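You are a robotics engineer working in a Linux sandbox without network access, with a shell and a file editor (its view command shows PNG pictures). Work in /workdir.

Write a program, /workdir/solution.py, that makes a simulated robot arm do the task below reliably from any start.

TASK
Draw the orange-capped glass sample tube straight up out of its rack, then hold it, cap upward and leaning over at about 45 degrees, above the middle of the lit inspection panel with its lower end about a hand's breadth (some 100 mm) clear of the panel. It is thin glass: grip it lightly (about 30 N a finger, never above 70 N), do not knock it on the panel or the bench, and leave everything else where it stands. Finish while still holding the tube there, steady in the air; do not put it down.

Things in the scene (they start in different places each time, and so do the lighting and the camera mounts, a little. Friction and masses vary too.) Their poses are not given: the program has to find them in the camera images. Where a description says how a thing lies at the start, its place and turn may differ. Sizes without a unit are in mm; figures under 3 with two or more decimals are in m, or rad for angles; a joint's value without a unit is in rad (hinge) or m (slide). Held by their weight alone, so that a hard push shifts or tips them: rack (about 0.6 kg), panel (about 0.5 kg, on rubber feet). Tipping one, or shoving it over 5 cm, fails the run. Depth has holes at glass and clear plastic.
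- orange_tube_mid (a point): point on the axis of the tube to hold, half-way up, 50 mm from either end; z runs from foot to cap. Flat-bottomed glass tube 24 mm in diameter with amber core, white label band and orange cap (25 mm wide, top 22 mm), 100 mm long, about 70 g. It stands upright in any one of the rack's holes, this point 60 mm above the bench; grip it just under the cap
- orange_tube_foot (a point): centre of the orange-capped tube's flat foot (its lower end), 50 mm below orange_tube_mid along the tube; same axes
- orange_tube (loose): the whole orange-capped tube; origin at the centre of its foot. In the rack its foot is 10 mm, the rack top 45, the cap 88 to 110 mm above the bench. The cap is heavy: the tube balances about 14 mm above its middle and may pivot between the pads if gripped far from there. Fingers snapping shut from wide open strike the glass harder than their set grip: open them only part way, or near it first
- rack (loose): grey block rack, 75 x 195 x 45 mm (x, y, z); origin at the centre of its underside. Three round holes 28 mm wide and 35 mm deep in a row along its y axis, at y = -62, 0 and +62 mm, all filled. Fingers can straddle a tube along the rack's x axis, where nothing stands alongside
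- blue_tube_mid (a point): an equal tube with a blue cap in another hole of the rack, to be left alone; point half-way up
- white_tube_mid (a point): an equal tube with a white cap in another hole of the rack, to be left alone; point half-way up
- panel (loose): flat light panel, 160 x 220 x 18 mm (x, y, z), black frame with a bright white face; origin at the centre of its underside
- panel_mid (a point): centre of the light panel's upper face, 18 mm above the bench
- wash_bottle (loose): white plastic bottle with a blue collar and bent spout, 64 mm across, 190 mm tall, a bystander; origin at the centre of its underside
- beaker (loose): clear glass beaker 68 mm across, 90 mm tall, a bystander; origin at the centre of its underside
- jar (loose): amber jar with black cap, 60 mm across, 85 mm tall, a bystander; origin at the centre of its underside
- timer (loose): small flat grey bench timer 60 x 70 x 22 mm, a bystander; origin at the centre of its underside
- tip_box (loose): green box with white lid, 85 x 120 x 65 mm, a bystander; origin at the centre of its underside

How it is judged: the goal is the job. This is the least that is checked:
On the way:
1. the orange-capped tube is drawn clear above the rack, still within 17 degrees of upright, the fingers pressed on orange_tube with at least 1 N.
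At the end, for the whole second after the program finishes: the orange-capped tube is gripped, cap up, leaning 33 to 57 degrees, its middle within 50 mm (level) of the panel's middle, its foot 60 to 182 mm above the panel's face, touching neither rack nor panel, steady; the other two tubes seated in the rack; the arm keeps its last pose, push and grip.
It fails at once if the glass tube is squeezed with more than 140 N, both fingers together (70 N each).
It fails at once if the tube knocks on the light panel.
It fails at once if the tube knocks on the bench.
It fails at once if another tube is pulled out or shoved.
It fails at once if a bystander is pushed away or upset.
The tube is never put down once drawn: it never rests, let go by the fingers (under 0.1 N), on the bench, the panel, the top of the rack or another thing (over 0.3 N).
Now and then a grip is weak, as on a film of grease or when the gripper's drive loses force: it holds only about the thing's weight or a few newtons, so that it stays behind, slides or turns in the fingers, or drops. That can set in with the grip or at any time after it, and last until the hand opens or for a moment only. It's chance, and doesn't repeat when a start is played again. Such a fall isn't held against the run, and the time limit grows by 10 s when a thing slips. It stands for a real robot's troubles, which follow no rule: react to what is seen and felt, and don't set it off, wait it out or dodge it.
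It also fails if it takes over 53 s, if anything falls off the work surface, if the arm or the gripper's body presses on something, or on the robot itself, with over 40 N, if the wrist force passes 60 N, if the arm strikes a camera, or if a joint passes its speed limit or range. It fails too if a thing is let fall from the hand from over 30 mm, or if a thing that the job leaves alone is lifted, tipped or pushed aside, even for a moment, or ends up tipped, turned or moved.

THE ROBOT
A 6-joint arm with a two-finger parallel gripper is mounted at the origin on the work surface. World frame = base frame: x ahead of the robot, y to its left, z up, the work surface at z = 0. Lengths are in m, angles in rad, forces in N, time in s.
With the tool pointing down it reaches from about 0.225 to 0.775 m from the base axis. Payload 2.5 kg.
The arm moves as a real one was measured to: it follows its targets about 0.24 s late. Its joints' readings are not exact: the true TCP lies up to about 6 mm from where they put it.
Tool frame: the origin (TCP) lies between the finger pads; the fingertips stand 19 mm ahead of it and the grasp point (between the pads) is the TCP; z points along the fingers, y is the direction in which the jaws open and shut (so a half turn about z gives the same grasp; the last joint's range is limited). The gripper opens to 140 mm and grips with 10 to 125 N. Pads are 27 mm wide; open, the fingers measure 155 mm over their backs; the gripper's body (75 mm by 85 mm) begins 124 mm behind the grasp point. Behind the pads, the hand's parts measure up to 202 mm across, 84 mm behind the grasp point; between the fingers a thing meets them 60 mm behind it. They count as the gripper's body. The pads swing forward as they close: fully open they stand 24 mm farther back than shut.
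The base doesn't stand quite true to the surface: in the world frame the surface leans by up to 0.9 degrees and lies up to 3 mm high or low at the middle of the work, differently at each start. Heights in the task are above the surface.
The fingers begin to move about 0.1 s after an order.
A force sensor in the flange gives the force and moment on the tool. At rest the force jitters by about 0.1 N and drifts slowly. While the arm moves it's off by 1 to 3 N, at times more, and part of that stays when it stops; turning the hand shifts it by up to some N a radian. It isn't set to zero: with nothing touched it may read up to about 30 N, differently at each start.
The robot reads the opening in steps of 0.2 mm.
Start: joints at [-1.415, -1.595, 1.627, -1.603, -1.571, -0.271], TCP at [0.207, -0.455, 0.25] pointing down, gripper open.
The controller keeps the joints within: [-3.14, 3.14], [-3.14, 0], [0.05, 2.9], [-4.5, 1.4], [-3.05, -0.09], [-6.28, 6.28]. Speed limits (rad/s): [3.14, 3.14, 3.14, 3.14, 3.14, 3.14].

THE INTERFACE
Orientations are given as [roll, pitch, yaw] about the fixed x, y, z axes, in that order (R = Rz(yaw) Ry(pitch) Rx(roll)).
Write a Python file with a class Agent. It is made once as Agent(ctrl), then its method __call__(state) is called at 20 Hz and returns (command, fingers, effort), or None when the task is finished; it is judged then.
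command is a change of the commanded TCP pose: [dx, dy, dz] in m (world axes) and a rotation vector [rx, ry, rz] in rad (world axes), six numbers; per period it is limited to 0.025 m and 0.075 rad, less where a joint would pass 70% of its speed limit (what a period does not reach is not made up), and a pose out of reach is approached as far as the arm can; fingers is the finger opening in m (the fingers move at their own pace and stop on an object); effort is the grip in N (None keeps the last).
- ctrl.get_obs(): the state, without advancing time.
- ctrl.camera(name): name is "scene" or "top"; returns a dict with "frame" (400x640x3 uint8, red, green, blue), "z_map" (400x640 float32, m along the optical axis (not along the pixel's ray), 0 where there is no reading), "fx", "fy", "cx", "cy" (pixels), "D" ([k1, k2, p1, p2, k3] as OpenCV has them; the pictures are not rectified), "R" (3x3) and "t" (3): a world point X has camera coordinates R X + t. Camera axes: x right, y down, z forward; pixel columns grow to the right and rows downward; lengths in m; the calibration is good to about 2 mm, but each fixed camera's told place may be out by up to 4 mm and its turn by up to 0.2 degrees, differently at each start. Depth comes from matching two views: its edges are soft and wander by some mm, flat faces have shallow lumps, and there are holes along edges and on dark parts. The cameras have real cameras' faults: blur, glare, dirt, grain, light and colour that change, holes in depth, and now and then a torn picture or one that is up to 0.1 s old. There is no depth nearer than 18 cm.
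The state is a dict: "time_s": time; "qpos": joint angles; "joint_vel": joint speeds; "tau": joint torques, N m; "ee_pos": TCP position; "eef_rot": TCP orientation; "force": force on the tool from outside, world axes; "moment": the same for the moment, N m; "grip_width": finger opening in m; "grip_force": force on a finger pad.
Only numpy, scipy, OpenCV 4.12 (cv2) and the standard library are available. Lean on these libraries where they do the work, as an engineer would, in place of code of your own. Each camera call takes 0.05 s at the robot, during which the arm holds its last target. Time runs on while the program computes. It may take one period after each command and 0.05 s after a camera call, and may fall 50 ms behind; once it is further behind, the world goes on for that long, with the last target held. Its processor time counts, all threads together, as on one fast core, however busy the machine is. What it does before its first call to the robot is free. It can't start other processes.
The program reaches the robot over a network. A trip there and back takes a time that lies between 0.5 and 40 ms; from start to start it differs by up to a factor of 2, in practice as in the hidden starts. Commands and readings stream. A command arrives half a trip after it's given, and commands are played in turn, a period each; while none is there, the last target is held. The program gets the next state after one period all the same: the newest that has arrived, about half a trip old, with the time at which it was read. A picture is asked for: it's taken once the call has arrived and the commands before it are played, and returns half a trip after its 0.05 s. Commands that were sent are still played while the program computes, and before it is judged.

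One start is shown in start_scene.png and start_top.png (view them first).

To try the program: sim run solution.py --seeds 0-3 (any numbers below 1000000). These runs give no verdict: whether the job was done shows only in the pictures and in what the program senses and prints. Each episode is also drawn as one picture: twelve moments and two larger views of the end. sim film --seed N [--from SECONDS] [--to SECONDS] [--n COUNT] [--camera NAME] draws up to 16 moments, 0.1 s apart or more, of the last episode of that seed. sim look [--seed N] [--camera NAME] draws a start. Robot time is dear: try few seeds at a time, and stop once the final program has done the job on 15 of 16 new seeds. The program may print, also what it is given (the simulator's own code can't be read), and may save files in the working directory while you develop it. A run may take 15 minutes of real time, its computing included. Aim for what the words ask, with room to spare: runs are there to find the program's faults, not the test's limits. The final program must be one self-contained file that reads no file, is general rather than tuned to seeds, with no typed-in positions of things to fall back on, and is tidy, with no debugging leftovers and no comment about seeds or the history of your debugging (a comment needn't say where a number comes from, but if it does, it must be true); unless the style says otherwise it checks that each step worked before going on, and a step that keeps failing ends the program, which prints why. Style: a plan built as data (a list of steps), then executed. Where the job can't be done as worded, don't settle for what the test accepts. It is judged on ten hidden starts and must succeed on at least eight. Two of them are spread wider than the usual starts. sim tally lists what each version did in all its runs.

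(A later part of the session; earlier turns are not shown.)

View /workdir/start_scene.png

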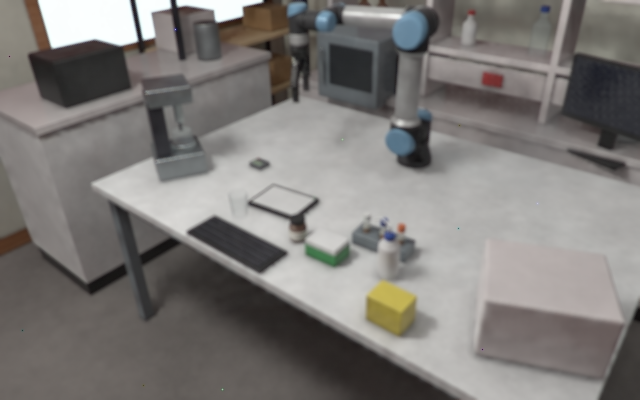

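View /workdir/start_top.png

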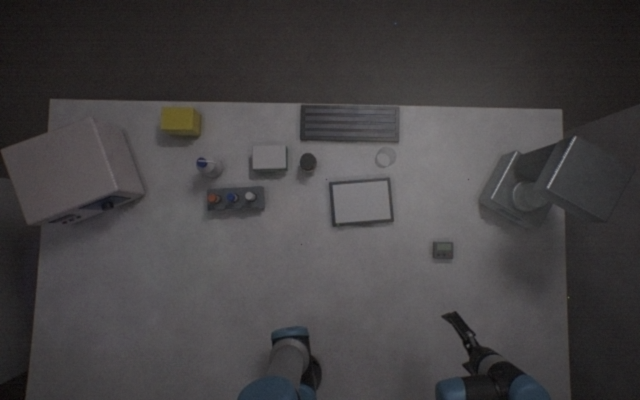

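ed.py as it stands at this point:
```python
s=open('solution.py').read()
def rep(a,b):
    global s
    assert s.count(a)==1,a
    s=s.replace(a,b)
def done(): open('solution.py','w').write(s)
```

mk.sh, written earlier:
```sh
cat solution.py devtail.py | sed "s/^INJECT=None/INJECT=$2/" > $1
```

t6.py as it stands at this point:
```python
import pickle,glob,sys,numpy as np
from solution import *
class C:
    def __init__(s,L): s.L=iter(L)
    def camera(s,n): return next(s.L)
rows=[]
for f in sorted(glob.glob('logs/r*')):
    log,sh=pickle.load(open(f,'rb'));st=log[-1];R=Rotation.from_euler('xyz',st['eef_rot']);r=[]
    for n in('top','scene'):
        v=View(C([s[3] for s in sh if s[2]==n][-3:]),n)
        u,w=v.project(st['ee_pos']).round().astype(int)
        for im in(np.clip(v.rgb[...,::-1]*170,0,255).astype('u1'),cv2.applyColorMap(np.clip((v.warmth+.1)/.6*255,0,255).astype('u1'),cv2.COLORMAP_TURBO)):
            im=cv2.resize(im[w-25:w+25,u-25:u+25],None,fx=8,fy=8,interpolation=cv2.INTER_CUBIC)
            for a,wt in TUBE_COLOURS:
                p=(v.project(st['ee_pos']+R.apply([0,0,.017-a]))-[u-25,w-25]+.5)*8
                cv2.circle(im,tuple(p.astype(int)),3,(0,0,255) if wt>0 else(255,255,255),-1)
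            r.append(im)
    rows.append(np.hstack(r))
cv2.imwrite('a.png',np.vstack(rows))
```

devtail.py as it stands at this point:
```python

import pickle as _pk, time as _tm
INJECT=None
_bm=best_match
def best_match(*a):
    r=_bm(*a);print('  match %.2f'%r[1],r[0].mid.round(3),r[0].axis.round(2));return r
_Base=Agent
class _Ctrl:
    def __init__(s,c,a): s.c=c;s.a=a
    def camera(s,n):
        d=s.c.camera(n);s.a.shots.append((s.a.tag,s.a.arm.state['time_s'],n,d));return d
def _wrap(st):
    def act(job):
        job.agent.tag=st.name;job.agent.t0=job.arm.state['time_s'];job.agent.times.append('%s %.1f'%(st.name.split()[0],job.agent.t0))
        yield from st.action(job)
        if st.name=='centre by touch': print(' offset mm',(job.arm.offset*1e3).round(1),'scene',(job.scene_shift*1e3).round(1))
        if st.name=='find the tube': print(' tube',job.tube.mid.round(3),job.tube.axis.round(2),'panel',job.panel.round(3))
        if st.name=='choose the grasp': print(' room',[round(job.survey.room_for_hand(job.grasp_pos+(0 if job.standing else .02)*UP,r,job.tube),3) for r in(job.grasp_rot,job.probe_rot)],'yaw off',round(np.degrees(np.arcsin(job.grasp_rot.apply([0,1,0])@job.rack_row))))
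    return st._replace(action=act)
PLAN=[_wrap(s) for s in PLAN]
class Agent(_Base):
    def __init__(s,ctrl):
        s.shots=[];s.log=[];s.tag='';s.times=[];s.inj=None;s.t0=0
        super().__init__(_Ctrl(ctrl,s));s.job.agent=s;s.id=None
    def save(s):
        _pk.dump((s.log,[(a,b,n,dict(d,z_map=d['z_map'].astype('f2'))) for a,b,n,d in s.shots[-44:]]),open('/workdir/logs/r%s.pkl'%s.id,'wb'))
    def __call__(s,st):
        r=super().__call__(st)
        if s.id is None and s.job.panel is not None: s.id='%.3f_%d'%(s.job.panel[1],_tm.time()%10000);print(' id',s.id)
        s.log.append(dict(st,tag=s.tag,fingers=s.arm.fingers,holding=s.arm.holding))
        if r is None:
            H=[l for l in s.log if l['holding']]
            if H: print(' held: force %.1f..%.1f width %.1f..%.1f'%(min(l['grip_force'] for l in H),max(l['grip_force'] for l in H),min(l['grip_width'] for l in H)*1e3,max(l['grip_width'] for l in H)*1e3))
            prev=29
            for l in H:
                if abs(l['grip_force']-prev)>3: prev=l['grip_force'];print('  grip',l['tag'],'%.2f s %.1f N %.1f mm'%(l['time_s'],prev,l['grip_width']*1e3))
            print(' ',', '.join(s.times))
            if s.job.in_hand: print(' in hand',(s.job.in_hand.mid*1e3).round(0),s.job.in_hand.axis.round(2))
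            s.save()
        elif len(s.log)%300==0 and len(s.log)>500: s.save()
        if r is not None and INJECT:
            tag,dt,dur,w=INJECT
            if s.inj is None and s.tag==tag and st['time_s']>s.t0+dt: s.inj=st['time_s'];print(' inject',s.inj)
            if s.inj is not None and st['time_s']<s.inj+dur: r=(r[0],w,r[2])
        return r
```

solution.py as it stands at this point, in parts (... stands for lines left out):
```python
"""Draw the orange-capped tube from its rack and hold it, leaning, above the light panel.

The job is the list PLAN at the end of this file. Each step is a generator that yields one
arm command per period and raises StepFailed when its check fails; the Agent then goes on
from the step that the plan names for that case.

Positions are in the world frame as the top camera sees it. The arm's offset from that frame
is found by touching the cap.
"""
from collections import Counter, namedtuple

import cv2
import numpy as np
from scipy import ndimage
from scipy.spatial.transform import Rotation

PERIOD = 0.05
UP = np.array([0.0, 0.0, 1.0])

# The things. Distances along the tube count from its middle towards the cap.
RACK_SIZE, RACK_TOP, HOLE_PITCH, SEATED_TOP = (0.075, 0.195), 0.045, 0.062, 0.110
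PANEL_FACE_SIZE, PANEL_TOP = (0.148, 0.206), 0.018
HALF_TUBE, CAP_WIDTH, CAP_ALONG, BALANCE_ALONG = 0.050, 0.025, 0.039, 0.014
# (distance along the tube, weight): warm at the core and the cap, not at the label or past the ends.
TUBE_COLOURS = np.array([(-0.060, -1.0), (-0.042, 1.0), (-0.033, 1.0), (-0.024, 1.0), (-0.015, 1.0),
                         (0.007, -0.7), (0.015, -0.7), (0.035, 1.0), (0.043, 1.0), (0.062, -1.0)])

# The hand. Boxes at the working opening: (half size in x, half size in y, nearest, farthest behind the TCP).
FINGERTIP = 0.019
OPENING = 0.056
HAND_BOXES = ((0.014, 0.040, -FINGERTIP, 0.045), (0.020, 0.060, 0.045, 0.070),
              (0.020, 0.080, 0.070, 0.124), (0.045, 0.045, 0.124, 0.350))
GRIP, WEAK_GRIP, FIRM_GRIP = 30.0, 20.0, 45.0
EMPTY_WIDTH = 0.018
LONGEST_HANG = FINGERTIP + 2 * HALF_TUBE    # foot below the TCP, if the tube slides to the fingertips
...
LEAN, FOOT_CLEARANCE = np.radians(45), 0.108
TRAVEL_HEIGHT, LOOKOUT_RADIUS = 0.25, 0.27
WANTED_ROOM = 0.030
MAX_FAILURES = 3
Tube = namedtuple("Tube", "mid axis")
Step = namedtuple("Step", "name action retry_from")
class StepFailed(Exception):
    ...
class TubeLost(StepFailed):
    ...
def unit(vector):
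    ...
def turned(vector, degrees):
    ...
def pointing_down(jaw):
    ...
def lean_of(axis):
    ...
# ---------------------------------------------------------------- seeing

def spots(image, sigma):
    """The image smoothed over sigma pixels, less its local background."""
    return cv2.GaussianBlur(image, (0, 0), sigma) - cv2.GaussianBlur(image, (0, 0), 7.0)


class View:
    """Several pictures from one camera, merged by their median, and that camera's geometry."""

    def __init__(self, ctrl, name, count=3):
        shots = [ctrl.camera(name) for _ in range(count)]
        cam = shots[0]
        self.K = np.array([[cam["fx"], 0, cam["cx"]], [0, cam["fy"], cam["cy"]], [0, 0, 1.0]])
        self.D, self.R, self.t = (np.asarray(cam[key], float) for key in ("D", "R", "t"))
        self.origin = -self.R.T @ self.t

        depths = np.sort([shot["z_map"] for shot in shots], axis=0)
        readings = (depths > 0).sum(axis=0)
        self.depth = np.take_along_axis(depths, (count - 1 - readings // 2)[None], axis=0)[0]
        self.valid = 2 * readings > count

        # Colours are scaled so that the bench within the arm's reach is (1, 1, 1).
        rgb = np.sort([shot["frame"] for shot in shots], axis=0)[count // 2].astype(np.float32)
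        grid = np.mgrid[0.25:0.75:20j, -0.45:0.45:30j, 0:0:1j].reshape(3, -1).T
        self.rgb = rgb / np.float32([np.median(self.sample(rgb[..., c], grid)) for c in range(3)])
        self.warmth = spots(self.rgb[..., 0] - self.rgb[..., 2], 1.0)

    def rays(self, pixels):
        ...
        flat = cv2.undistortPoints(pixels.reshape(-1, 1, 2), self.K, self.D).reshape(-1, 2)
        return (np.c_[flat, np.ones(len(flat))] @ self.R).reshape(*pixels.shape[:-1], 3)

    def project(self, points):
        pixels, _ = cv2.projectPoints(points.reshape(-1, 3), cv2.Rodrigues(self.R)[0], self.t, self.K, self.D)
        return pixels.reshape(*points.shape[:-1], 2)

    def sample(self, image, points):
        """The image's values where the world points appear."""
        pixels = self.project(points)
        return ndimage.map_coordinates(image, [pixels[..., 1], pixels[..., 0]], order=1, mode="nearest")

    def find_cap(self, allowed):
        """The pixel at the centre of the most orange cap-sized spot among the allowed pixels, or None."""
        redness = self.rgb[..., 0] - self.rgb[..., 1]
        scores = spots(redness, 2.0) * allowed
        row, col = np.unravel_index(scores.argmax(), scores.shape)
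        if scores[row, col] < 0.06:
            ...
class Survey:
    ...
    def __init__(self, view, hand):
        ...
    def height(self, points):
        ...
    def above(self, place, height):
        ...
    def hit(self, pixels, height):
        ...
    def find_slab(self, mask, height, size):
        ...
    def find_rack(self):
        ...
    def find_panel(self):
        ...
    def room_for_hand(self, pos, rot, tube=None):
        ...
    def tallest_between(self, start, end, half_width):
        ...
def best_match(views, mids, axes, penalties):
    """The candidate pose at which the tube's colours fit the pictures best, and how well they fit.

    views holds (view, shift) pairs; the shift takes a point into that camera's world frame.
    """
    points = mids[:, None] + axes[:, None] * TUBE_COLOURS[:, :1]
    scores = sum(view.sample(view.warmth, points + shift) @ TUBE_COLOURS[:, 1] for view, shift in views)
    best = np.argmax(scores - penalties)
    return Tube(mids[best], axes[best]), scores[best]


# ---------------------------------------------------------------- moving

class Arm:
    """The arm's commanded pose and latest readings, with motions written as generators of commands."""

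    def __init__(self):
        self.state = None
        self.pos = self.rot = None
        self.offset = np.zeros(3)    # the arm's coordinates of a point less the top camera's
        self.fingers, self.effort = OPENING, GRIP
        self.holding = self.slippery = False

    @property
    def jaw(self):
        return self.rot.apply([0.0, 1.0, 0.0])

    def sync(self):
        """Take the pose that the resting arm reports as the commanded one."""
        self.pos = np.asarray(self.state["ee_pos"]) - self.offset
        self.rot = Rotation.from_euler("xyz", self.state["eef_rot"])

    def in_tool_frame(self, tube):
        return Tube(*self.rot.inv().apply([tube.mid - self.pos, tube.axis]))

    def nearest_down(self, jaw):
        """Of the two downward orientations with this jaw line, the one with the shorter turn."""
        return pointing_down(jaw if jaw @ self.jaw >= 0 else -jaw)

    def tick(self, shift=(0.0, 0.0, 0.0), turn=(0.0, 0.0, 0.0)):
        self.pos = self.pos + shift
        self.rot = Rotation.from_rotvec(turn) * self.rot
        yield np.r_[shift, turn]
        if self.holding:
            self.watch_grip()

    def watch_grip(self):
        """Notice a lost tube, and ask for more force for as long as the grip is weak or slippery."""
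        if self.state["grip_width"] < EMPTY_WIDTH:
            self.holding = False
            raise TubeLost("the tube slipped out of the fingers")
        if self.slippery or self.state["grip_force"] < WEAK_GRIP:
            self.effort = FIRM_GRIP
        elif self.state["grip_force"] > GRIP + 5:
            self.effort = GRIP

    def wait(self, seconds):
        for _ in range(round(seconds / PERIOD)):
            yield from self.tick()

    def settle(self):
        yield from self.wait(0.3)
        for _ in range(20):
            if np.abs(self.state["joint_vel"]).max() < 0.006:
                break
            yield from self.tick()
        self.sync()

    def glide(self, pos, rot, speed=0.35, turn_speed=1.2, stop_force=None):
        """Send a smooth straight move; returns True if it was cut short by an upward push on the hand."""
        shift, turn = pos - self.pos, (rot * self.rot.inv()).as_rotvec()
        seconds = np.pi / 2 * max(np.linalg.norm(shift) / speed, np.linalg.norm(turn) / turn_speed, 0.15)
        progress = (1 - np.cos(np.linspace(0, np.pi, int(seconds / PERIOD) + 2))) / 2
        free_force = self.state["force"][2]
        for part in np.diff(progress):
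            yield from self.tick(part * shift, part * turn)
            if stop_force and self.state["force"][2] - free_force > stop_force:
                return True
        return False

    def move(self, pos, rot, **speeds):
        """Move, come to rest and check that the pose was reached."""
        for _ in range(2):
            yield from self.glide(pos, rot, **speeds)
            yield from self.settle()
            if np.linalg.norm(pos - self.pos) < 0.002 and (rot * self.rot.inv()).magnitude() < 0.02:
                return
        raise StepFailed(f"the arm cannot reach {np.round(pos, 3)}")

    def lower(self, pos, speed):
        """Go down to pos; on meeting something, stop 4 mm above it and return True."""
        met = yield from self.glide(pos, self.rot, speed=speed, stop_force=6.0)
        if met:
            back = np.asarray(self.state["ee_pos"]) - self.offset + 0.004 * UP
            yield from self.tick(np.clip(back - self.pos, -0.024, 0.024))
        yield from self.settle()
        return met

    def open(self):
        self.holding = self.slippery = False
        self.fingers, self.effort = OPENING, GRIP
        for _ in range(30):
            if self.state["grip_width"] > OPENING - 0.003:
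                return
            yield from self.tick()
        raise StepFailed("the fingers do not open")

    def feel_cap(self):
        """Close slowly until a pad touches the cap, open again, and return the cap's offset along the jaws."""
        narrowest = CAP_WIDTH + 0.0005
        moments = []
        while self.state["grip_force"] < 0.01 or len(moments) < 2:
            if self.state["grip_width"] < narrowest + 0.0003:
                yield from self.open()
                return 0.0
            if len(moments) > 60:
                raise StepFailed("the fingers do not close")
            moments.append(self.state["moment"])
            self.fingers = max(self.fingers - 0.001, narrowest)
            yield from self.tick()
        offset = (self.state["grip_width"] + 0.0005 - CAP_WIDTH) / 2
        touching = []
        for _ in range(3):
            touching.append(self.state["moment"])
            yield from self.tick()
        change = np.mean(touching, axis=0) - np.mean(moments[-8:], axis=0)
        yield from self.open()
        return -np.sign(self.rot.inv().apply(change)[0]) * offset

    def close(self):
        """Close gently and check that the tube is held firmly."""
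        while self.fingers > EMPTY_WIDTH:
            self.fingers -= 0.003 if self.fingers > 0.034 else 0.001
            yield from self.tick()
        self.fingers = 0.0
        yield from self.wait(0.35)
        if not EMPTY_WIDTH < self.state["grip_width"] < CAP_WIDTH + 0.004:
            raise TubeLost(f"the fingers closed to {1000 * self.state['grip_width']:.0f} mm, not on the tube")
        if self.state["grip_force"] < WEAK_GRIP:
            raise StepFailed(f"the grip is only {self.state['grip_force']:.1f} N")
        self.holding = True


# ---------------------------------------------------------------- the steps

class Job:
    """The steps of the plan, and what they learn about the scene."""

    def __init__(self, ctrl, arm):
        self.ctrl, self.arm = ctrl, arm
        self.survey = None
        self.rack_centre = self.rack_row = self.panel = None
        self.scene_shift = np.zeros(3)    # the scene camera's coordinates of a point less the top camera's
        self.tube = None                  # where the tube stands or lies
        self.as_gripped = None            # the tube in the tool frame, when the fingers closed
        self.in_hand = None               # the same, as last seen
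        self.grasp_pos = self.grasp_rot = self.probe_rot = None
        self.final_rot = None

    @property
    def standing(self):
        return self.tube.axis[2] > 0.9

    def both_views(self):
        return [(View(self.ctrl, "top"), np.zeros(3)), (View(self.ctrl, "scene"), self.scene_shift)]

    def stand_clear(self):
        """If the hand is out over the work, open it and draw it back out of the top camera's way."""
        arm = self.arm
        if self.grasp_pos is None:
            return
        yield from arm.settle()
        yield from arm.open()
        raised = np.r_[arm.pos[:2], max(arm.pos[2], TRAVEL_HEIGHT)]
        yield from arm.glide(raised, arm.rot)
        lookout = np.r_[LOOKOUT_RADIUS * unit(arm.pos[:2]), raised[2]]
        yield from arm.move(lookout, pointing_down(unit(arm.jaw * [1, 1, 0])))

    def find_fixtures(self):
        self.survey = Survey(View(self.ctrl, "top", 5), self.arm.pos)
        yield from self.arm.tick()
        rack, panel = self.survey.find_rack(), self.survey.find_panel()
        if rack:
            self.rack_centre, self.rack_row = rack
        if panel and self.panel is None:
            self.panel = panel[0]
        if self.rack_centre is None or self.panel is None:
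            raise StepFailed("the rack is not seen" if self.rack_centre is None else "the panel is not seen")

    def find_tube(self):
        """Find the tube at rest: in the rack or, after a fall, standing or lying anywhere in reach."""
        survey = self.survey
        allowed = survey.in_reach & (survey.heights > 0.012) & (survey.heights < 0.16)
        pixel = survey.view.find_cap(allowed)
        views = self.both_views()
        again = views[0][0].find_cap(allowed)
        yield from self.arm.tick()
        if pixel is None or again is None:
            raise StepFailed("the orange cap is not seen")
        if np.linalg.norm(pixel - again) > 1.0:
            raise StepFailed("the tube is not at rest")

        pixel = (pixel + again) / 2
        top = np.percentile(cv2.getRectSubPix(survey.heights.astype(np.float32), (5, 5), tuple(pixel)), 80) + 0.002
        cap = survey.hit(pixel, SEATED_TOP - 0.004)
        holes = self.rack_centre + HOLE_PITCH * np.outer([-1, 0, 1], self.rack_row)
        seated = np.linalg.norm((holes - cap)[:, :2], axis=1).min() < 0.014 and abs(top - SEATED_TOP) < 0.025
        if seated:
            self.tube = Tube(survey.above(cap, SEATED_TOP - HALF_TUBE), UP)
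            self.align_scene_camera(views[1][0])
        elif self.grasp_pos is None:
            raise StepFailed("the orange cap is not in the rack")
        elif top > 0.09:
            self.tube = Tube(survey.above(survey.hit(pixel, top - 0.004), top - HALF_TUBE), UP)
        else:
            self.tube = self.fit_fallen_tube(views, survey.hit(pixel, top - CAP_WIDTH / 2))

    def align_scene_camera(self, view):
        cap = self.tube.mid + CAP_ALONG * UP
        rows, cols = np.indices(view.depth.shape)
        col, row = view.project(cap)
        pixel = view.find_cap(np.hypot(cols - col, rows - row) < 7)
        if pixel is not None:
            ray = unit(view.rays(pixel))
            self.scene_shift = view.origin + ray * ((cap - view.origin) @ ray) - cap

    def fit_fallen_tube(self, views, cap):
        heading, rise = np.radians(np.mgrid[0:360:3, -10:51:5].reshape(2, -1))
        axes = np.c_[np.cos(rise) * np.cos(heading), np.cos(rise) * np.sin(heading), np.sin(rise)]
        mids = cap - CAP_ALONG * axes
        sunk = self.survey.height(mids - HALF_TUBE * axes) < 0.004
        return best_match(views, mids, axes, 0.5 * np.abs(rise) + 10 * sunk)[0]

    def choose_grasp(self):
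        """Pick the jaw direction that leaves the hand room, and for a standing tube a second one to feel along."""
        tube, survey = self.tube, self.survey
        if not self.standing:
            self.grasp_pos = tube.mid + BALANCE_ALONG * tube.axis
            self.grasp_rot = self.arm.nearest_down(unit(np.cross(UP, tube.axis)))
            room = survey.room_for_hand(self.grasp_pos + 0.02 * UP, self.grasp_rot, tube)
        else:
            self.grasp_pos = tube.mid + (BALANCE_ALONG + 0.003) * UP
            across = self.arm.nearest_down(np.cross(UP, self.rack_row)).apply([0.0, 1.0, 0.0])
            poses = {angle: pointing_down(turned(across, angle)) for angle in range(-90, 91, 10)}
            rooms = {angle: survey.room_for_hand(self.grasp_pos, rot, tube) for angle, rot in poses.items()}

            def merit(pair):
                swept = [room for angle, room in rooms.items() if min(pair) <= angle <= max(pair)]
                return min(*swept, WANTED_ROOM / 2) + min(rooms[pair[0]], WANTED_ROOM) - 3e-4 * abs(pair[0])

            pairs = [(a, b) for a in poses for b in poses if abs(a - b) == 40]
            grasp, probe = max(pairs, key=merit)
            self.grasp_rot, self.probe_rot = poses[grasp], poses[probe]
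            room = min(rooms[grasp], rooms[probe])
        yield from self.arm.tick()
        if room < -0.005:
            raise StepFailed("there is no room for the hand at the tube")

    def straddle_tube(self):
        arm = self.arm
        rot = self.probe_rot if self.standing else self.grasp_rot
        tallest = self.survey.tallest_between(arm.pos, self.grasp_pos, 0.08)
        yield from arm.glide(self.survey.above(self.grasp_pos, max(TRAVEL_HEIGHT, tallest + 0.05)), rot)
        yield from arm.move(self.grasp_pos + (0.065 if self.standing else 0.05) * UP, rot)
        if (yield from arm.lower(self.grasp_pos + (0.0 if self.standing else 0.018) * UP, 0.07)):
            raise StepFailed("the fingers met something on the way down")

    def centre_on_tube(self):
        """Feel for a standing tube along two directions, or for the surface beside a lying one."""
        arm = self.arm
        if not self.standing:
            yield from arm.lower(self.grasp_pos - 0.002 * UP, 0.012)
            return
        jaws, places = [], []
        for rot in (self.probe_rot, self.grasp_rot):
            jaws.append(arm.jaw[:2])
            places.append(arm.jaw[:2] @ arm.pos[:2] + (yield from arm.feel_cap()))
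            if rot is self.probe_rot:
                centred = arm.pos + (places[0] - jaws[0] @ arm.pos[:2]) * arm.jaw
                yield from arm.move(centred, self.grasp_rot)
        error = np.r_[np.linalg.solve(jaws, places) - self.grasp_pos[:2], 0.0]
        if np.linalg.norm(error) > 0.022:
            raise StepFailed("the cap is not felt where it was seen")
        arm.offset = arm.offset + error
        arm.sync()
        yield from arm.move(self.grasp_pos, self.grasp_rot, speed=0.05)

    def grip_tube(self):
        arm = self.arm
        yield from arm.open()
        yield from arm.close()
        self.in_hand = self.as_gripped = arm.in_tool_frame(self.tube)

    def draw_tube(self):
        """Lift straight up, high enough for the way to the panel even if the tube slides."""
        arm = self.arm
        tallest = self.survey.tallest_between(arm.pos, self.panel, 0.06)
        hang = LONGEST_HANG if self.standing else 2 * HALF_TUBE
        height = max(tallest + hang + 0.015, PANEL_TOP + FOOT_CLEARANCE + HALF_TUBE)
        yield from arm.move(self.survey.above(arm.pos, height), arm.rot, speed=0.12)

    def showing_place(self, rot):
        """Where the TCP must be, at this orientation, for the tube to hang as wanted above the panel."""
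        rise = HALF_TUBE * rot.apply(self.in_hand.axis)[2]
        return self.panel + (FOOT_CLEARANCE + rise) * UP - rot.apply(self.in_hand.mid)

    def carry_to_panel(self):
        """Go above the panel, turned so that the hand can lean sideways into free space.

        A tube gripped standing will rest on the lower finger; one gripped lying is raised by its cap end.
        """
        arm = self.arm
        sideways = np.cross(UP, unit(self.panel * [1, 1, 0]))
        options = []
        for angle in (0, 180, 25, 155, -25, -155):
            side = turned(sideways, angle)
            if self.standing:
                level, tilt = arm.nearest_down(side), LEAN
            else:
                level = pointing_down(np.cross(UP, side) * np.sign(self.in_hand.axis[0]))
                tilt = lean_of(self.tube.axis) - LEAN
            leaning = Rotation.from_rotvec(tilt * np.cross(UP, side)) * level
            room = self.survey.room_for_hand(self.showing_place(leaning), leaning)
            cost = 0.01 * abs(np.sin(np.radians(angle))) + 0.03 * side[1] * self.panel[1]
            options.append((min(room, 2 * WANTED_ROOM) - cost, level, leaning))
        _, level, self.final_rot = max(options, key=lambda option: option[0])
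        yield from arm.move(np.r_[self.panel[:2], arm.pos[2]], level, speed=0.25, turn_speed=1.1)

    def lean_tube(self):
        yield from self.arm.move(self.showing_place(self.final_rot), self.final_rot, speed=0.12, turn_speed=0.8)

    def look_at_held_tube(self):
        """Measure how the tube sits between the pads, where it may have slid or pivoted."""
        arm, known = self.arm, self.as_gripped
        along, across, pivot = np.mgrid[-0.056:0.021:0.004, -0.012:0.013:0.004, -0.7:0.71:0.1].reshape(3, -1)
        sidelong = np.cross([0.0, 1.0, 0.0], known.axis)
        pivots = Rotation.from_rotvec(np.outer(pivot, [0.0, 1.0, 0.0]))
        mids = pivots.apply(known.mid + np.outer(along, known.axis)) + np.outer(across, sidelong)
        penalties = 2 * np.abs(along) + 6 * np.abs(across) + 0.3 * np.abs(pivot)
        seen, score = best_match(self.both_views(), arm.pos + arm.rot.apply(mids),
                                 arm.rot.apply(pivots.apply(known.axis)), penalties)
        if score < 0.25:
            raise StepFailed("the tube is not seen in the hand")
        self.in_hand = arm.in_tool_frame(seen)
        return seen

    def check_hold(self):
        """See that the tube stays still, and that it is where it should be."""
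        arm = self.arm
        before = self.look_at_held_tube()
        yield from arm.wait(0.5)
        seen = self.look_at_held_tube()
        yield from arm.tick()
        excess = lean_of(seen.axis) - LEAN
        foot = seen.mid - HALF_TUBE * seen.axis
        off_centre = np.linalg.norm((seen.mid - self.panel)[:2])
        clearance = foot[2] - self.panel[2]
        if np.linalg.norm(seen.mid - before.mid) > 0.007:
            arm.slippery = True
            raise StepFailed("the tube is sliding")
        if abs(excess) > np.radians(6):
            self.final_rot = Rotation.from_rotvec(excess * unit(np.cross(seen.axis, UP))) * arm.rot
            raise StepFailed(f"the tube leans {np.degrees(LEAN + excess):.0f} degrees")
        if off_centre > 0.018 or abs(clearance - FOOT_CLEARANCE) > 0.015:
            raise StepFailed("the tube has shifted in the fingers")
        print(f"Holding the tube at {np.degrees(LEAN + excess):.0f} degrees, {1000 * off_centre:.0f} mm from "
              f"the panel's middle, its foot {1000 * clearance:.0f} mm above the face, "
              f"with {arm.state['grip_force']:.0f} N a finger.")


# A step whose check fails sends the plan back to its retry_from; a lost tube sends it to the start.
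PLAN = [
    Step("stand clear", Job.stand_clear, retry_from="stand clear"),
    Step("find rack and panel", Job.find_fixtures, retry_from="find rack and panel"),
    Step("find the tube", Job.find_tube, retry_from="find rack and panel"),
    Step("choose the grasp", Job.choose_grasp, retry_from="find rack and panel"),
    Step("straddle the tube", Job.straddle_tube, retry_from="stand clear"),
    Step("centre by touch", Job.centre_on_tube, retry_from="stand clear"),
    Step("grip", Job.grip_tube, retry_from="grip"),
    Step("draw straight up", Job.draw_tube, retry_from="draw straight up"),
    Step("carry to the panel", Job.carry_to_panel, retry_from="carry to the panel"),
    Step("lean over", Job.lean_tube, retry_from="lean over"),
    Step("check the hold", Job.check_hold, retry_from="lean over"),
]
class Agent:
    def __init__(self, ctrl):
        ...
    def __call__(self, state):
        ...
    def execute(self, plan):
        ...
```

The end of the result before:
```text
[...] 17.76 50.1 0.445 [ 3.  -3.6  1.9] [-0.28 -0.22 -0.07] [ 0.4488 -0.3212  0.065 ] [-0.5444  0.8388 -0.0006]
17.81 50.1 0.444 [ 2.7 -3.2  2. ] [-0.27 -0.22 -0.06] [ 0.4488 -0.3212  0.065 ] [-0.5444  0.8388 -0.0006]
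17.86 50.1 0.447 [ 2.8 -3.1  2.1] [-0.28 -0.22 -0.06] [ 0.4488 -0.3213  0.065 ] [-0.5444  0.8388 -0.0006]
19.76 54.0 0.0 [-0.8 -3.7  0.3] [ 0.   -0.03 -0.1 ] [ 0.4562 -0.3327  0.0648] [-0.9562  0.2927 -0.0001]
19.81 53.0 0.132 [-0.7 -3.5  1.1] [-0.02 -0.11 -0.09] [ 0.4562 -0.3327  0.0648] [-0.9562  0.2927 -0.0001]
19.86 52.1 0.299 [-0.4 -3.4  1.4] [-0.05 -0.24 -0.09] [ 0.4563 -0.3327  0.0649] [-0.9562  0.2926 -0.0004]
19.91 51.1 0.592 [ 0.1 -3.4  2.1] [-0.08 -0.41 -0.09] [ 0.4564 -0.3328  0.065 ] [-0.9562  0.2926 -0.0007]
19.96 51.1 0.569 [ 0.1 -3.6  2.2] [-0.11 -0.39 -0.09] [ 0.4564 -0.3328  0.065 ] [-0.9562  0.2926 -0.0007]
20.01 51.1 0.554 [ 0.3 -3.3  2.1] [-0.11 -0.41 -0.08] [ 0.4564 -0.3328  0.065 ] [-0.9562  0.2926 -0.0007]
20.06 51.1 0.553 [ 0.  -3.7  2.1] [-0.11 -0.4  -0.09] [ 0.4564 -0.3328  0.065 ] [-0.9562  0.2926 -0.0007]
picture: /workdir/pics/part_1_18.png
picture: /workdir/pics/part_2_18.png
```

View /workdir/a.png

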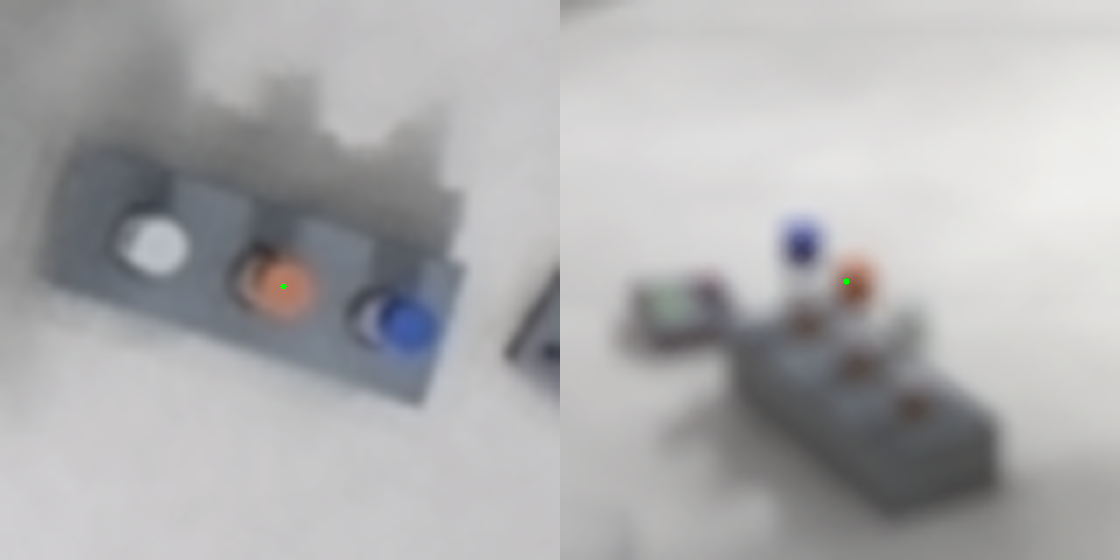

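```bash
cd /workdir; sed -i "s#v=View(C(\[s\[3\] for#v=View(C([dict(s[3],z_map=s[3]['z_map'].astype('f4')) for#; s#glob.glob('logs/r\*')#sum([glob.glob('logs/r'+a+'*') for a in sys.argv[1:]],[])#; s#(v.warmth+.1)/.6#(v.warmth+.1)/.4#" t6.py; python3 t6.py -0.192 -0.171 0.268 -0.143
```

View /workdir/a.png

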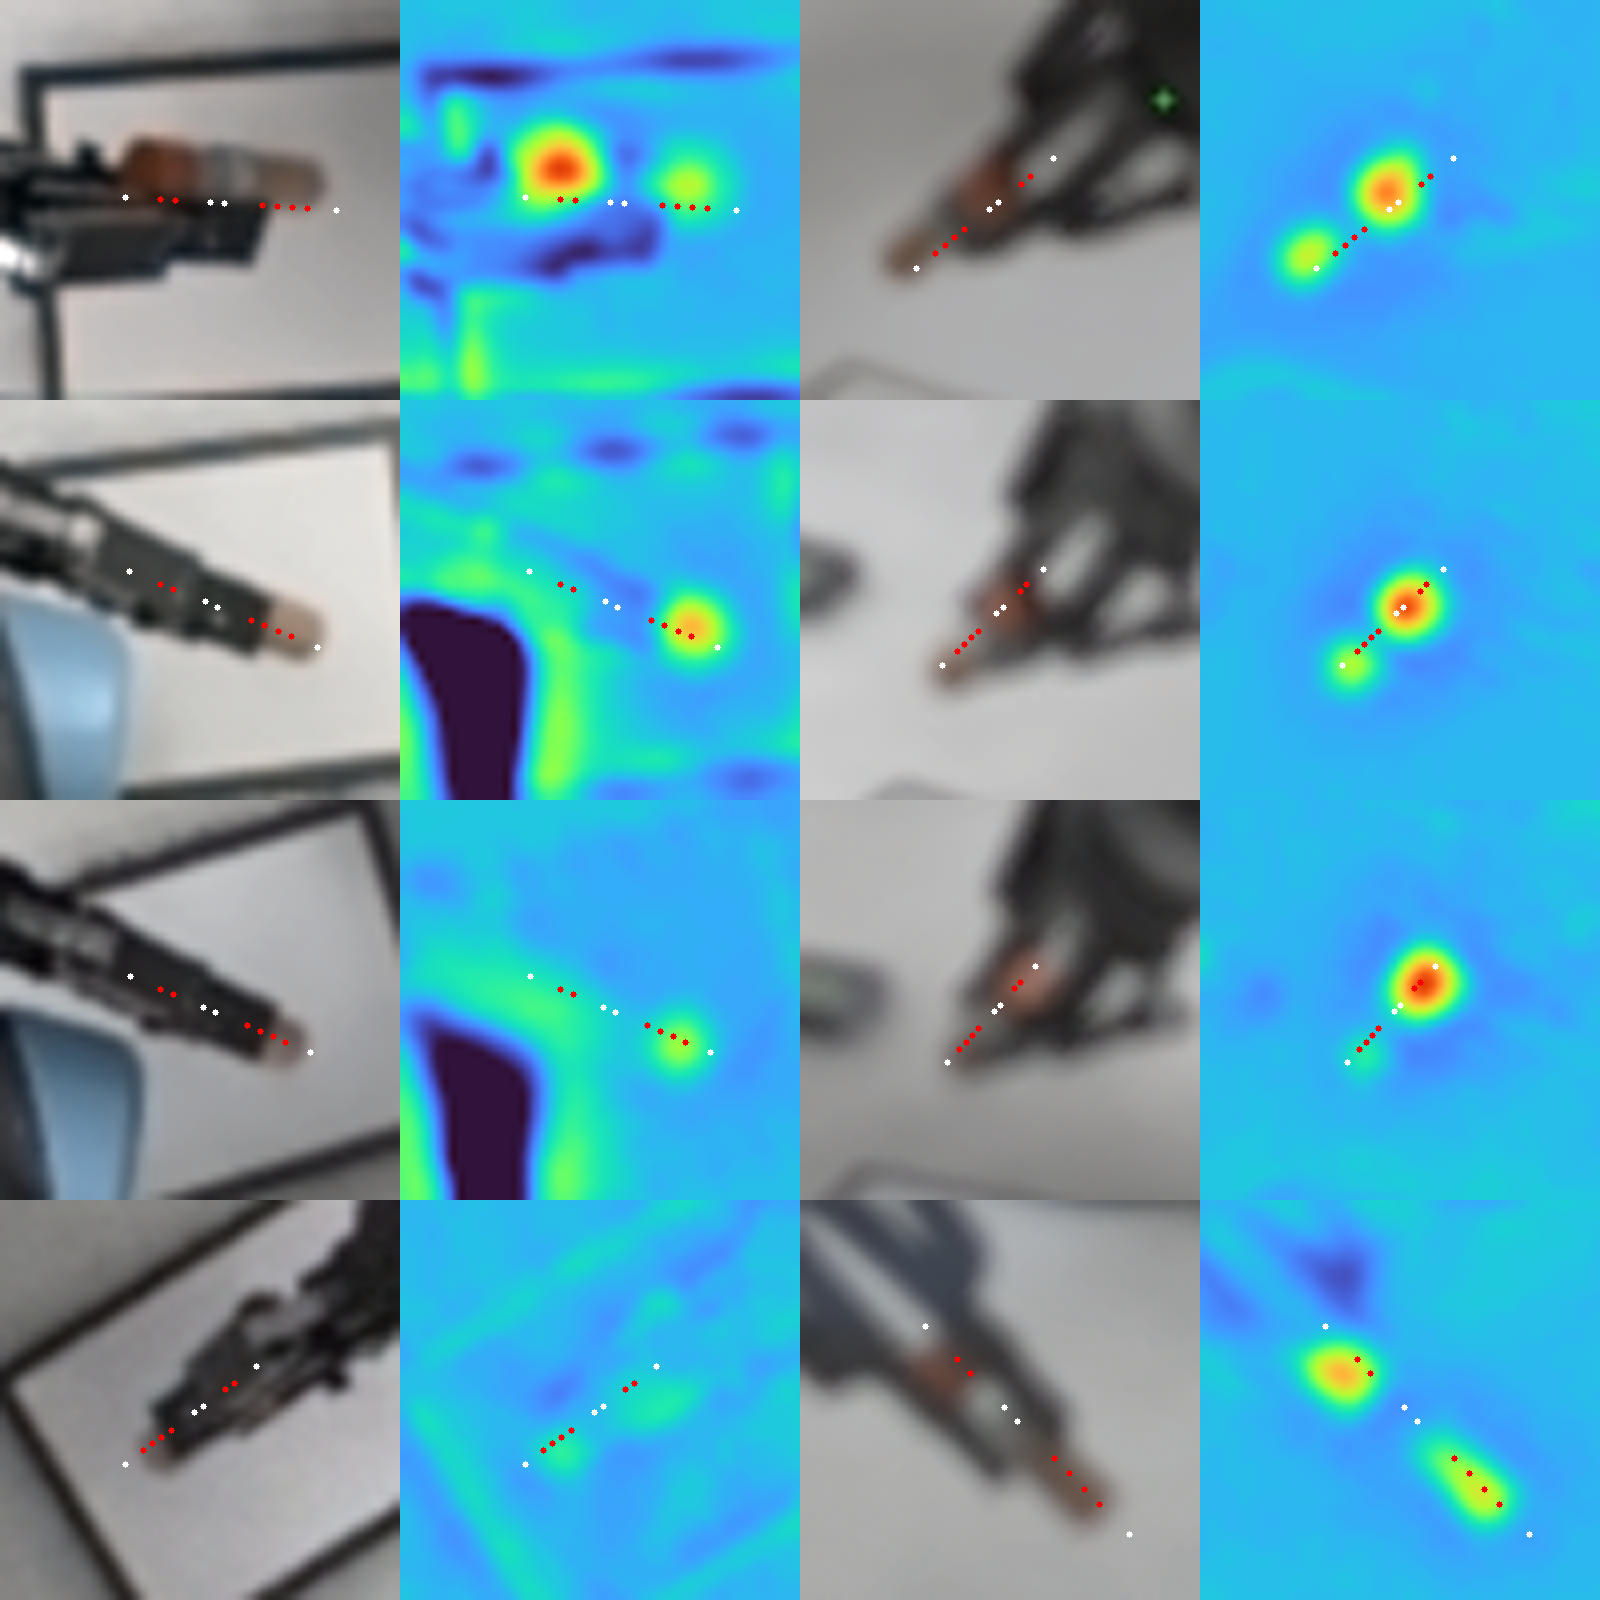

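```bash
cd /workdir; python3 - <<'E'
from ed import *
import ed
a=s.index("# (distance along the tube, weight)");b=s.index("# The hand.")
rep(s[a:b],"""# How warm the tube looks, as (distance along it, weight): the amber core, then the cap.
TUBE_COLOURS = np.array([(-0.043, 1.0), (-0.034, 1.0), (-0.025, 0.8), (-0.016, 0.6), (0.034, 2.0), (0.044, 2.0)])
BLUR_PIXELS = 2.5

""")
rep("""    scores = sum(view.sample(view.warmth, points + shift) @ TUBE_COLOURS[:, 1] for view, shift in views)
""","""    weights, scores = TUBE_COLOURS[:, 1], 0.0
    for view, shift in views:
        pixels = view.project(points + shift)
        overlap = np.exp(-((pixels[:, :, None] - pixels[:, None]) ** 2).sum(axis=3) / (2 * BLUR_PIXELS) ** 2)
        scores = scores + sample(view.warmth, pixels) @ weights / np.sqrt(overlap @ weights @ weights)
""")
rep('''    def sample(self, image, points):
        """The image's values where the world points appear."""
        pixels = self.project(points)
        return ndimage.map_coordinates(image, [pixels[..., 1], pixels[..., 0]], order=1, mode="nearest")

''','')
rep('''class View:
''','''def sample(image, pixels):
    """The image's values at (column, row) pixels."""
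    return ndimage.map_coordinates(image, [pixels[..., 1], pixels[..., 0]], order=1, mode="nearest")


class View:
''')
rep("""        grid = np.mgrid[0.25:0.75:20j, -0.45:0.45:30j, 0:0:1j].reshape(3, -1).T
        self.rgb = rgb / np.float32([np.median(self.sample(rgb[..., c], grid)) for c in range(3)])""",
"""        bench = self.project(np.mgrid[0.25:0.75:20j, -0.45:0.45:30j, 0:0:1j].reshape(3, -1).T)
        self.rgb = rgb / np.float32([np.median(sample(rgb[..., c], bench)) for c in range(3)])""")
rep("0.5 * np.abs(rise) + 10 * sunk","0.1 * np.abs(rise) + sunk")
rep("np.mgrid[-0.056:0.021:0.004, -0.012:0.013:0.004, -0.7:0.71:0.1]","np.mgrid[-0.056:0.021:0.002, -0.016:0.017:0.004, -0.7:0.71:0.1]")
rep("2 * np.abs(along) + 6 * np.abs(across) + 0.3 * np.abs(pivot)","0.3 * np.abs(along) + 1.0 * np.abs(across) + 0.1 * np.abs(pivot)")
rep("if score < 0.25:","if score < 0.08:")
rep("np.linalg.norm(seen.mid - before.mid) > 0.007","(before.mid - seen.mid) @ seen.axis > 0.005")
rep("abs(excess) > np.radians(6)","abs(excess) > np.radians(7)")

# touch
a=ed.s.index("    def feel_cap(self):");b=ed.s.index("# ---------------------------------------------------------------- the steps")
rep(ed.s[a:b],'''    def feel_cap(self):
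        """Close slowly until a pad leans on the cap, open again, and return the cap's offset along the jaws.

        The opening at first touch gives the size of the offset, and the wrist moment its side.
        """
        narrowest = CAP_WIDTH + 0.0005
        free, touching, offset = [], [], 0.0
        for _ in range(80):
            moment = self.rot.inv().apply(self.state["moment"])[0]
            if touching or (free and self.state["grip_force"] > 0.01):
                if not touching:
                    offset = (self.state["grip_width"] + 0.0005 - CAP_WIDTH) / 2
                touching.append(moment - np.mean(free[-8:]))
            else:
                free.append(moment)
            if abs(sum(touching[-3:])) > 0.08 or self.state["grip_width"] < narrowest + 0.0003:
                yield from self.open()
                return -np.sign(sum(touching)) * offset
            self.fingers = max(self.fingers - (0.0005 if touching else 0.001), narrowest)
            yield from self.tick()
        raise StepFailed("the fingers do not close")

    def close(self, centred):
        """Close gently and check that the tube is held firmly; if centred, that both pads meet it squarely."""
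        while self.fingers > EMPTY_WIDTH:
            if centred and self.state["grip_force"] > 0.05 and self.state["grip_width"] > CAP_WIDTH + 0.007:
                raise StepFailed("one pad meets the tube too early")
            self.fingers -= 0.003 if self.fingers > 0.036 else 0.001
            yield from self.tick()
        self.fingers = 0.0
        yield from self.wait(0.35)
        width, force = self.state["grip_width"], self.state["grip_force"]
        if not EMPTY_WIDTH < width < CAP_WIDTH + 0.004:
            raise TubeLost(f"the fingers closed to {1000 * width:.0f} mm, not on the tube")
        if centred and width < CAP_WIDTH - 0.003:
            raise StepFailed("the tube is caught by the edge of the pads")
        if force < WEAK_GRIP:
            raise StepFailed(f"the grip is only {force:.1f} N")
        self.holding = True


''')
a=ed.s.index("    def centre_on_tube(self):");b=ed.s.index("        error = np.r_[")
rep(ed.s[a:b],'''    def centre_on_tube(self):
        """Feel for a standing tube along two directions, or for the surface beside a lying one."""
        arm = self.arm
        yield from arm.open()
        if not self.standing:
            yield from arm.lower(self.grasp_pos - 0.006 * UP, 0.011)
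            return
        jaws, places, guess = [], [], arm.pos
        for rot in (self.probe_rot, self.grasp_rot):
            yield from arm.move(guess, rot)
            offset = yield from arm.feel_cap()
            guess = arm.pos + offset * arm.jaw
            jaws.append(arm.jaw[:2])
            places.append(arm.jaw[:2] @ guess[:2])
''')
rep("""        yield from arm.open()
        yield from arm.close()""","""        yield from arm.close(centred=self.standing)""")
rep('Job.grip_tube, retry_from="grip")','Job.grip_tube, retry_from="centre by touch")')
rep("""        for _ in range(2):
            yield from self.glide(pos, rot, **speeds)
            yield from self.settle()
            if np.linalg.norm(pos - self.pos) < 0.002 and (rot * self.rot.inv()).magnitude() < 0.02:
                return
        raise StepFailed(f"the arm cannot reach {np.round(pos, 3)}")
""","""        tries = 0
        while np.linalg.norm(pos - self.pos) > 0.001 or (rot * self.rot.inv()).magnitude() > 0.02:
            if tries == 3:
                raise StepFailed(f"the arm cannot reach {np.round(pos, 3)}")
            tries += 1
            yield from self.glide(pos, rot, **speeds)
            yield from self.settle()
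""")
rep("(0.0 if self.standing else 0.018)","(0.0 if self.standing else 0.022)")
rep("self.grasp_pos = tube.mid + (BALANCE_ALONG + 0.003) * UP","self.grasp_pos = tube.mid + GRIP_ALONG * UP")
rep("HALF_TUBE, CAP_WIDTH, CAP_ALONG, BALANCE_ALONG = 0.050, 0.025, 0.039, 0.014","HALF_TUBE, CAP_WIDTH = 0.050, 0.025\nCAP_ALONG, GRIP_ALONG, BALANCE_ALONG = 0.039, 0.021, 0.014")
rep("""        if self.rack_centre is None or self.panel is None:
            raise StepFailed("the rack is not seen" if self.rack_centre is None else "the panel is not seen")
""","""        if self.rack_centre is None or self.panel is None:
            raise StepFailed("the rack is not seen" if self.rack_centre is None else "the panel is not seen")
        # Amid the work the bench lies close to z = 0, so most of any height seen there is the camera's error.
        self.arm.offset[2] = -0.8 * self.survey.above((self.rack_centre + self.panel) / 2, 0.0)[2]
        self.arm.sync()
""")
rep("is found by touching the cap.","is found from the height of the bench and by touching the cap.")
done()
d=open('devtail.py').read()
d=d.replace("_pk.dump((s.log,","_pk.dump((s.log,")
d=d.replace("tag=s.tag,fingers","off=s.arm.offset.copy(),tag=s.tag,fingers")
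open('devtail.py','w').write(d)
E
cat > t10.py <<'E'
import pickle,glob,sys,time,numpy as np
from solution import *
import solution
np.set_printoptions(precision=2,suppress=True,linewidth=200)
T={'-0.192':([1.5,2.6],[-3.6,.6,4.1]),'-0.268':([4.8,4.9],[1.2,-1.9,-.6]),'0.208':([.8,-2.9],[1.1,-2.2,1.4]),'0.374':([-.5,.6],[-3.7,1.5,3.3]),'0.135':([3.9,-2.8],[3.9,-1.9,-2.8]),'-0.171':([-3.4,-1.3],[2.1,2,-4.3]),'0.268':([5.1,4.5],[-4,3.3,1.8]),'0.326':([-2,-3.4],[-4.1,-2.1,8.9])}
class C:
    def __init__(s,sh): s.L={n:iter([dict(x[3],z_map=x[3]['z_map'].astype('f4')) for x in sh if x[2]==n]) for n in('top','scene')}
    def camera(s,n): return next(s.L[n])
bm=solution.best_match;sc=[]
def f(*a): r=bm(*a);sc.append(r[1]);return r
solution.best_match=f
for k,(o,ss) in T.items():
    log,sh=pickle.load(open(glob.glob('logs/r'+k+'*')[0],'rb'));print(k)
    a=Arm();a.state=log[-1];a.offset=np.r_[o,0]/1e3;a.sync()
    base=Tube(np.array([0,0,.017]),-UP) if k!='0.326' else Tube(np.array([.014,0,.01]),np.array([-1.,0,0]))
    for shots,sl,pv in((sh[-12:-6],0,0),(sh[-6:],0,0),(sh[-6:],.03,0),(sh[-6:],0,.4),(sh[-6:],0,-.4)):
        j=Job(C(shots),a);j.scene_shift=np.array(ss)/1e3;R=Rotation.from_rotvec([0,pv,0])
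        j.as_gripped=Tube(R.apply(base.mid+sl*base.axis),R.apply(base.axis));t=time.process_time()
        seen=j.look_at_held_tube();print('  ',sl,pv,(j.in_hand.mid*1e3).round(),j.in_hand.axis,round(np.degrees(lean_of(seen.axis))),round(sc[-1],2),round(time.process_time()-t,2))
    if k=='0.326':
        j=Job(C([x for x in sh if x[0]=='find rack and panel'][-5:]+[x for x in sh if x[0]=='find the tube'][-6:]),a);a.state=[l for l in log if l['tag']=='find the tube'][-1];a.sync();j.grasp_pos=1
        list(j.find_fixtures());list(j.find_tube());print(j.tube,sc[-1],a.offset)
E
python3 t10.py
```

```text
-0.192
   0 0 [-4.  0. 25.] [-0.  0. -1.] 45 0.25 0.34
   0 0 [-4.  0. 25.] [-0.  0. -1.] 45 0.25 0.29
   0.03 0 [-4.  0. 25.] [-0.  0. -1.] 45 0.25 0.29
   0 0.4 [-1.  0. 24.] [-0.1  0.  -1. ] 45 0.25 0.25
   0 -0.4 [-4.  0. 25.] [-0.  0. -1.] 45 0.25 0.24
-0.268
   0 0 [ 0. -0. 21.] [-0.  0. -1.] 45 0.15 0.26
   0 0 [ 0. -0. 21.] [-0.  0. -1.] 45 0.15 0.23
   0.03 0 [ 0. -0. 21.] [-0.  0. -1.] 45 0.15 0.21
   0 0.4 [ 0. -0. 21.] [-0.  0. -1.] 45 0.15 0.26
   0 -0.4 [-2. -0. 17.] [ 0.1  0.  -1. ] 45 0.16 0.26
0.208
   0 0 [-12.  -0.  13.] [-0. -0. -1.] 45 0.18 0.25
   0 0 [-11.   0.  13.] [-0.1 -0.  -1. ] 45 0.19 0.24
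   0.03 0 [-15.  -0.  11.] [-0.1 -0.  -1. ] 45 0.19 0.26
   0 0.4 [-14.   0.  11.] [-0.2  -0.   -0.98] 46 0.19 0.25
   0 -0.4 [-13.  -0.  11.] [-0.1 -0.  -1. ] 45 0.19 0.25
0.374
   0 0 [-15.  -0.   5.] [-0.2   0.   -0.98] 46 0.33 0.29
   0 0 [-15.  -0.   5.] [-0.2   0.   -0.98] 46 0.33 0.28
   0.03 0 [-15.  -0.   3.] [-0.2   0.   -0.98] 46 0.33 0.28
   0 0.4 [-16.   0.   3.] [-0.3   0.   -0.96] 48 0.33 0.27
   0 -0.4 [-12.  -0.   7.] [-0.2   0.   -0.98] 46 0.32 0.27
0.135
   0 0 [-11.  -0.  11.] [-0.1 -0.  -1. ] 45 0.45 0.25
   0 0 [-11.  -0.  11.] [-0.1 -0.  -1. ] 45 0.43 0.25
   0.03 0 [-11.  -0.  11.] [-0.1 -0.  -1. ] 45 0.43 0.25
   0 0.4 [-10.   0.  10.] [-0.2  -0.   -0.98] 46 0.43 0.25
   0 -0.4 [-9.  0. 12.] [-0.1 -0.  -1. ] 45 0.43 0.25
-0.171
   0 0 [ 0.  0. 27.] [-0. -0. -1.] 45 0.31 0.28
   0 0 [ 0.  0. 27.] [-0. -0. -1.] 45 0.31 0.27
   0.03 0 [ 0.  0. 27.] [-0. -0. -1.] 45 0.31 0.27
   0 0.4 [ 0.  0. 27.] [-0. -0. -1.] 45 0.31 0.27
   0 -0.4 [ 0.  0. 27.] [-0. -0. -1.] 45 0.31 0.27
0.268
   0 0 [-15.   0.   9.] [-0.1 -0.  -1. ] 45 0.16 0.26
   0 0 [-14.  -0.   9.] [-0.2  -0.   -0.98] 46 0.17 0.25
   0.03 0 [-14.  -0.   9.] [-0.2  -0.   -0.98] 46 0.17 0.26
   0 0.4 [-14.   0.   7.] [-0.3  -0.   -0.96] 48 0.17 0.25
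   0 -0.4 [-10.   0.  14.] [ 0.39 -0.   -0.92] 49 0.09 0.25
0.326
   0 0 [20. -0. 10.] [-1.  0.  0.] 45 0.46 0.26
   0 0 [20. -0. 10.] [-1.  0.  0.] 45 0.46 0.25
   0.03 0 [20. -0. 10.] [-1.  0.  0.] 45 0.46 0.25
   0 0.4 [20. -0. 10.] [-1.  0.  0.] 45 0.46 0.25
   0 -0.4 [20. -0. 10.] [-1.  0.  0.] 45 0.46 0.26
Tube(mid=array([ 0.43, -0.09,  0.01]), axis=array([-0.26,  0.96, -0.09])) 0.5628933656839403 [-0. -0.  0.]
```

```bash
cd /workdir; python3 - <<'E'
from ed import *
rep("-0.016:0.017:0.004","-0.012:0.013:0.004")
rep("1.0 * np.abs(across)","3.0 * np.abs(across)")
rep("0.1 * np.abs(rise)","0.3 * np.abs(rise)")
done()
E
rm logs/*; sh mk.sh dev.py None; sh mk.sh i1.py "('draw straight up',0.0,1.0,0.028)"; sim run dev.py --seeds 17,18,20 | grep -v drawn; sim run i1.py --seeds 21
```

```text
seed 17: ran (23.77 s)
  peaks (forces smoothed over 0.04 s; joint_speed as a share of its limit): {'wrist_N': 1.38, 'joint_speed': 0.47}
  printed:
     id -0.143_8427
     tube [0.565 0.125 0.058] [0. 0. 1.] panel [ 0.49  -0.143  0.012]
     room [np.float64(0.031), np.float64(0.021)] yaw off 0
     offset mm [ 3.9 -4.9  3.1] scene [ 4.5 -9.2  2.4]
      match 0.15 [ 0.489 -0.145  0.154] [0.2  0.68 0.71]
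      match 0.15 [ 0.489 -0.145  0.154] [0.2  0.68 0.71]
    Holding the tube at 45 degrees, 1 mm from the panel's middle, its foot 107 mm above the face, with 29 N a finger.
     held: force 29.1..29.3 width 23.7..23.7
      stand 0.0, find 0.0, find 0.3, choose 0.7, straddle 0.8, centre 7.0, grip 12.3, draw 13.8, carry 16.5, lean 19.1, check 21.2
     in hand [ 1.  0. 23.] [-0. -0. -1.]
seed 18: ran (24.24 s, 0.05 s of it while the program computed)
  peaks (forces smoothed over 0.04 s; joint_speed as a share of its limit): {'wrist_N': 1.4, 'joint_speed': 0.5}
  printed:
     id 0.209_8427
     tube [ 0.449 -0.321  0.048] [0. 0. 1.] panel [0.572 0.209 0.01 ]
     room [np.float64(0.027), np.float64(0.017)] yaw off 0
     offset mm [ 1.6 -1.1  7.9] scene [-5.4  1.5  5.7]
      match 0.19 [0.581 0.209 0.156] [ 0.24 -0.66  0.71]
      match 0.19 [0.581 0.209 0.156] [ 0.24 -0.66  0.71]
    Holding the tube at 45 degrees, 9 mm from the panel's middle, its foot 111 mm above the face, with 21 N a finger.
     held: force 20.8..20.8 width 24.1..24.1
      grip draw straight up 12.93 s 20.8 N 24.1 mm
      stand 0.0, find 0.0, find 0.4, choose 0.8, straddle 0.9, centre 5.9, grip 11.4, draw 12.9, carry 15.5, lean 19.5, check 21.6
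     in hand [-9. -0. 17.] [-0. -0. -1.]
seed 20: ran (33.55 s)
  peaks (forces smoothed over 0.04 s; joint_speed as a share of its limit): {'wrist_N': 1.45, 'joint_speed': 0.33}
  printed:
     id 0.223_8435
     tube [ 0.465 -0.442  0.075] [0. 0. 1.] panel [0.459 0.223 0.025]
     room [np.float64(0.022), np.float64(0.013)] yaw off 0
     offset mm [ 2.1  1.9 -8.3] scene [ 2.5  1.4 -5.8]
    12.1 s: 'grip' failed: the grip is only 6.0 N
     offset mm [ 1.5 -0.2 -8.3] scene [ 2.5  1.4 -5.8]
      match 0.18 [0.463 0.223 0.169] [ 0.31 -0.64  0.71]
      match 0.16 [0.46  0.222 0.169] [ 0.31 -0.64  0.71]
    Holding the tube at 45 degrees, 1 mm from the panel's middle, its foot 109 mm above the face, with 29 N a finger.
     held: force 29.1..29.3 width 23.6..23.6
      stand 0.0, find 0.0, find 0.3, choose 0.7, straddle 0.8, centre 5.1, grip 10.5, centre 12.1, grip 20.0, draw 21.5, carry 24.1, lean 28.8, check 31.0
     in hand [ 0. -0. 19.] [ 0.  0. -1.]
3 run
seed 21: ran (42.78 s, 0.17 s of it while the program computed)
  peaks (forces smoothed over 0.04 s; joint_speed as a share of its limit): {'wrist_N': 1.56, 'joint_speed': 0.47}
  printed:
     id -0.191_8544
     tube [0.597 0.177 0.061] [0. 0. 1.] panel [ 0.556 -0.191  0.021]
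     room [np.float64(0.03), np.float64(0.023)] yaw off 0
     offset mm [-3.3 -2.8 -1.8] scene [-1.6 -2.1  4. ]
     inject 15.1083
    16.3 s: 'draw straight up' failed: the tube slipped out of the fingers
     tube [0.597 0.177 0.061] [0. 0. 1.] panel [ 0.556 -0.191  0.021]
     room [np.float64(0.031), np.float64(0.019)] yaw off 0
     offset mm [-2.7 -2.4 -1.7] scene [-1.5 -2.2  4. ]
      match 0.29 [ 0.556 -0.193  0.163] [0.23 0.67 0.71]
      match 0.29 [ 0.556 -0.193  0.163] [0.23 0.67 0.71]
    Holding the tube at 45 degrees, 1 mm from the panel's middle, its foot 107 mm above the face, with 29 N a finger.
     held: force 0.0..29.2 width 20.1..28.0
      grip draw straight up 15.26 s 0.0 N 27.7 mm
      grip draw straight up 32.43 s 29.1 N 23.7 mm
      stand 0.0, find 0.0, find 0.5, choose 0.9, straddle 1.0, centre 7.4, grip 13.5, draw 15.1, stand 16.3, find 19.9, find 20.3, choose 20.7, straddle 20.8, centre 25.4, grip 30.9, draw 32.4, carry 35.0, lean 38.0, check 40.2
     in hand [-1. -0. 23.] [-0. -0. -1.]
seed 21 drawn, picture: /workdir/pics/film_30_21.png
1 run
```

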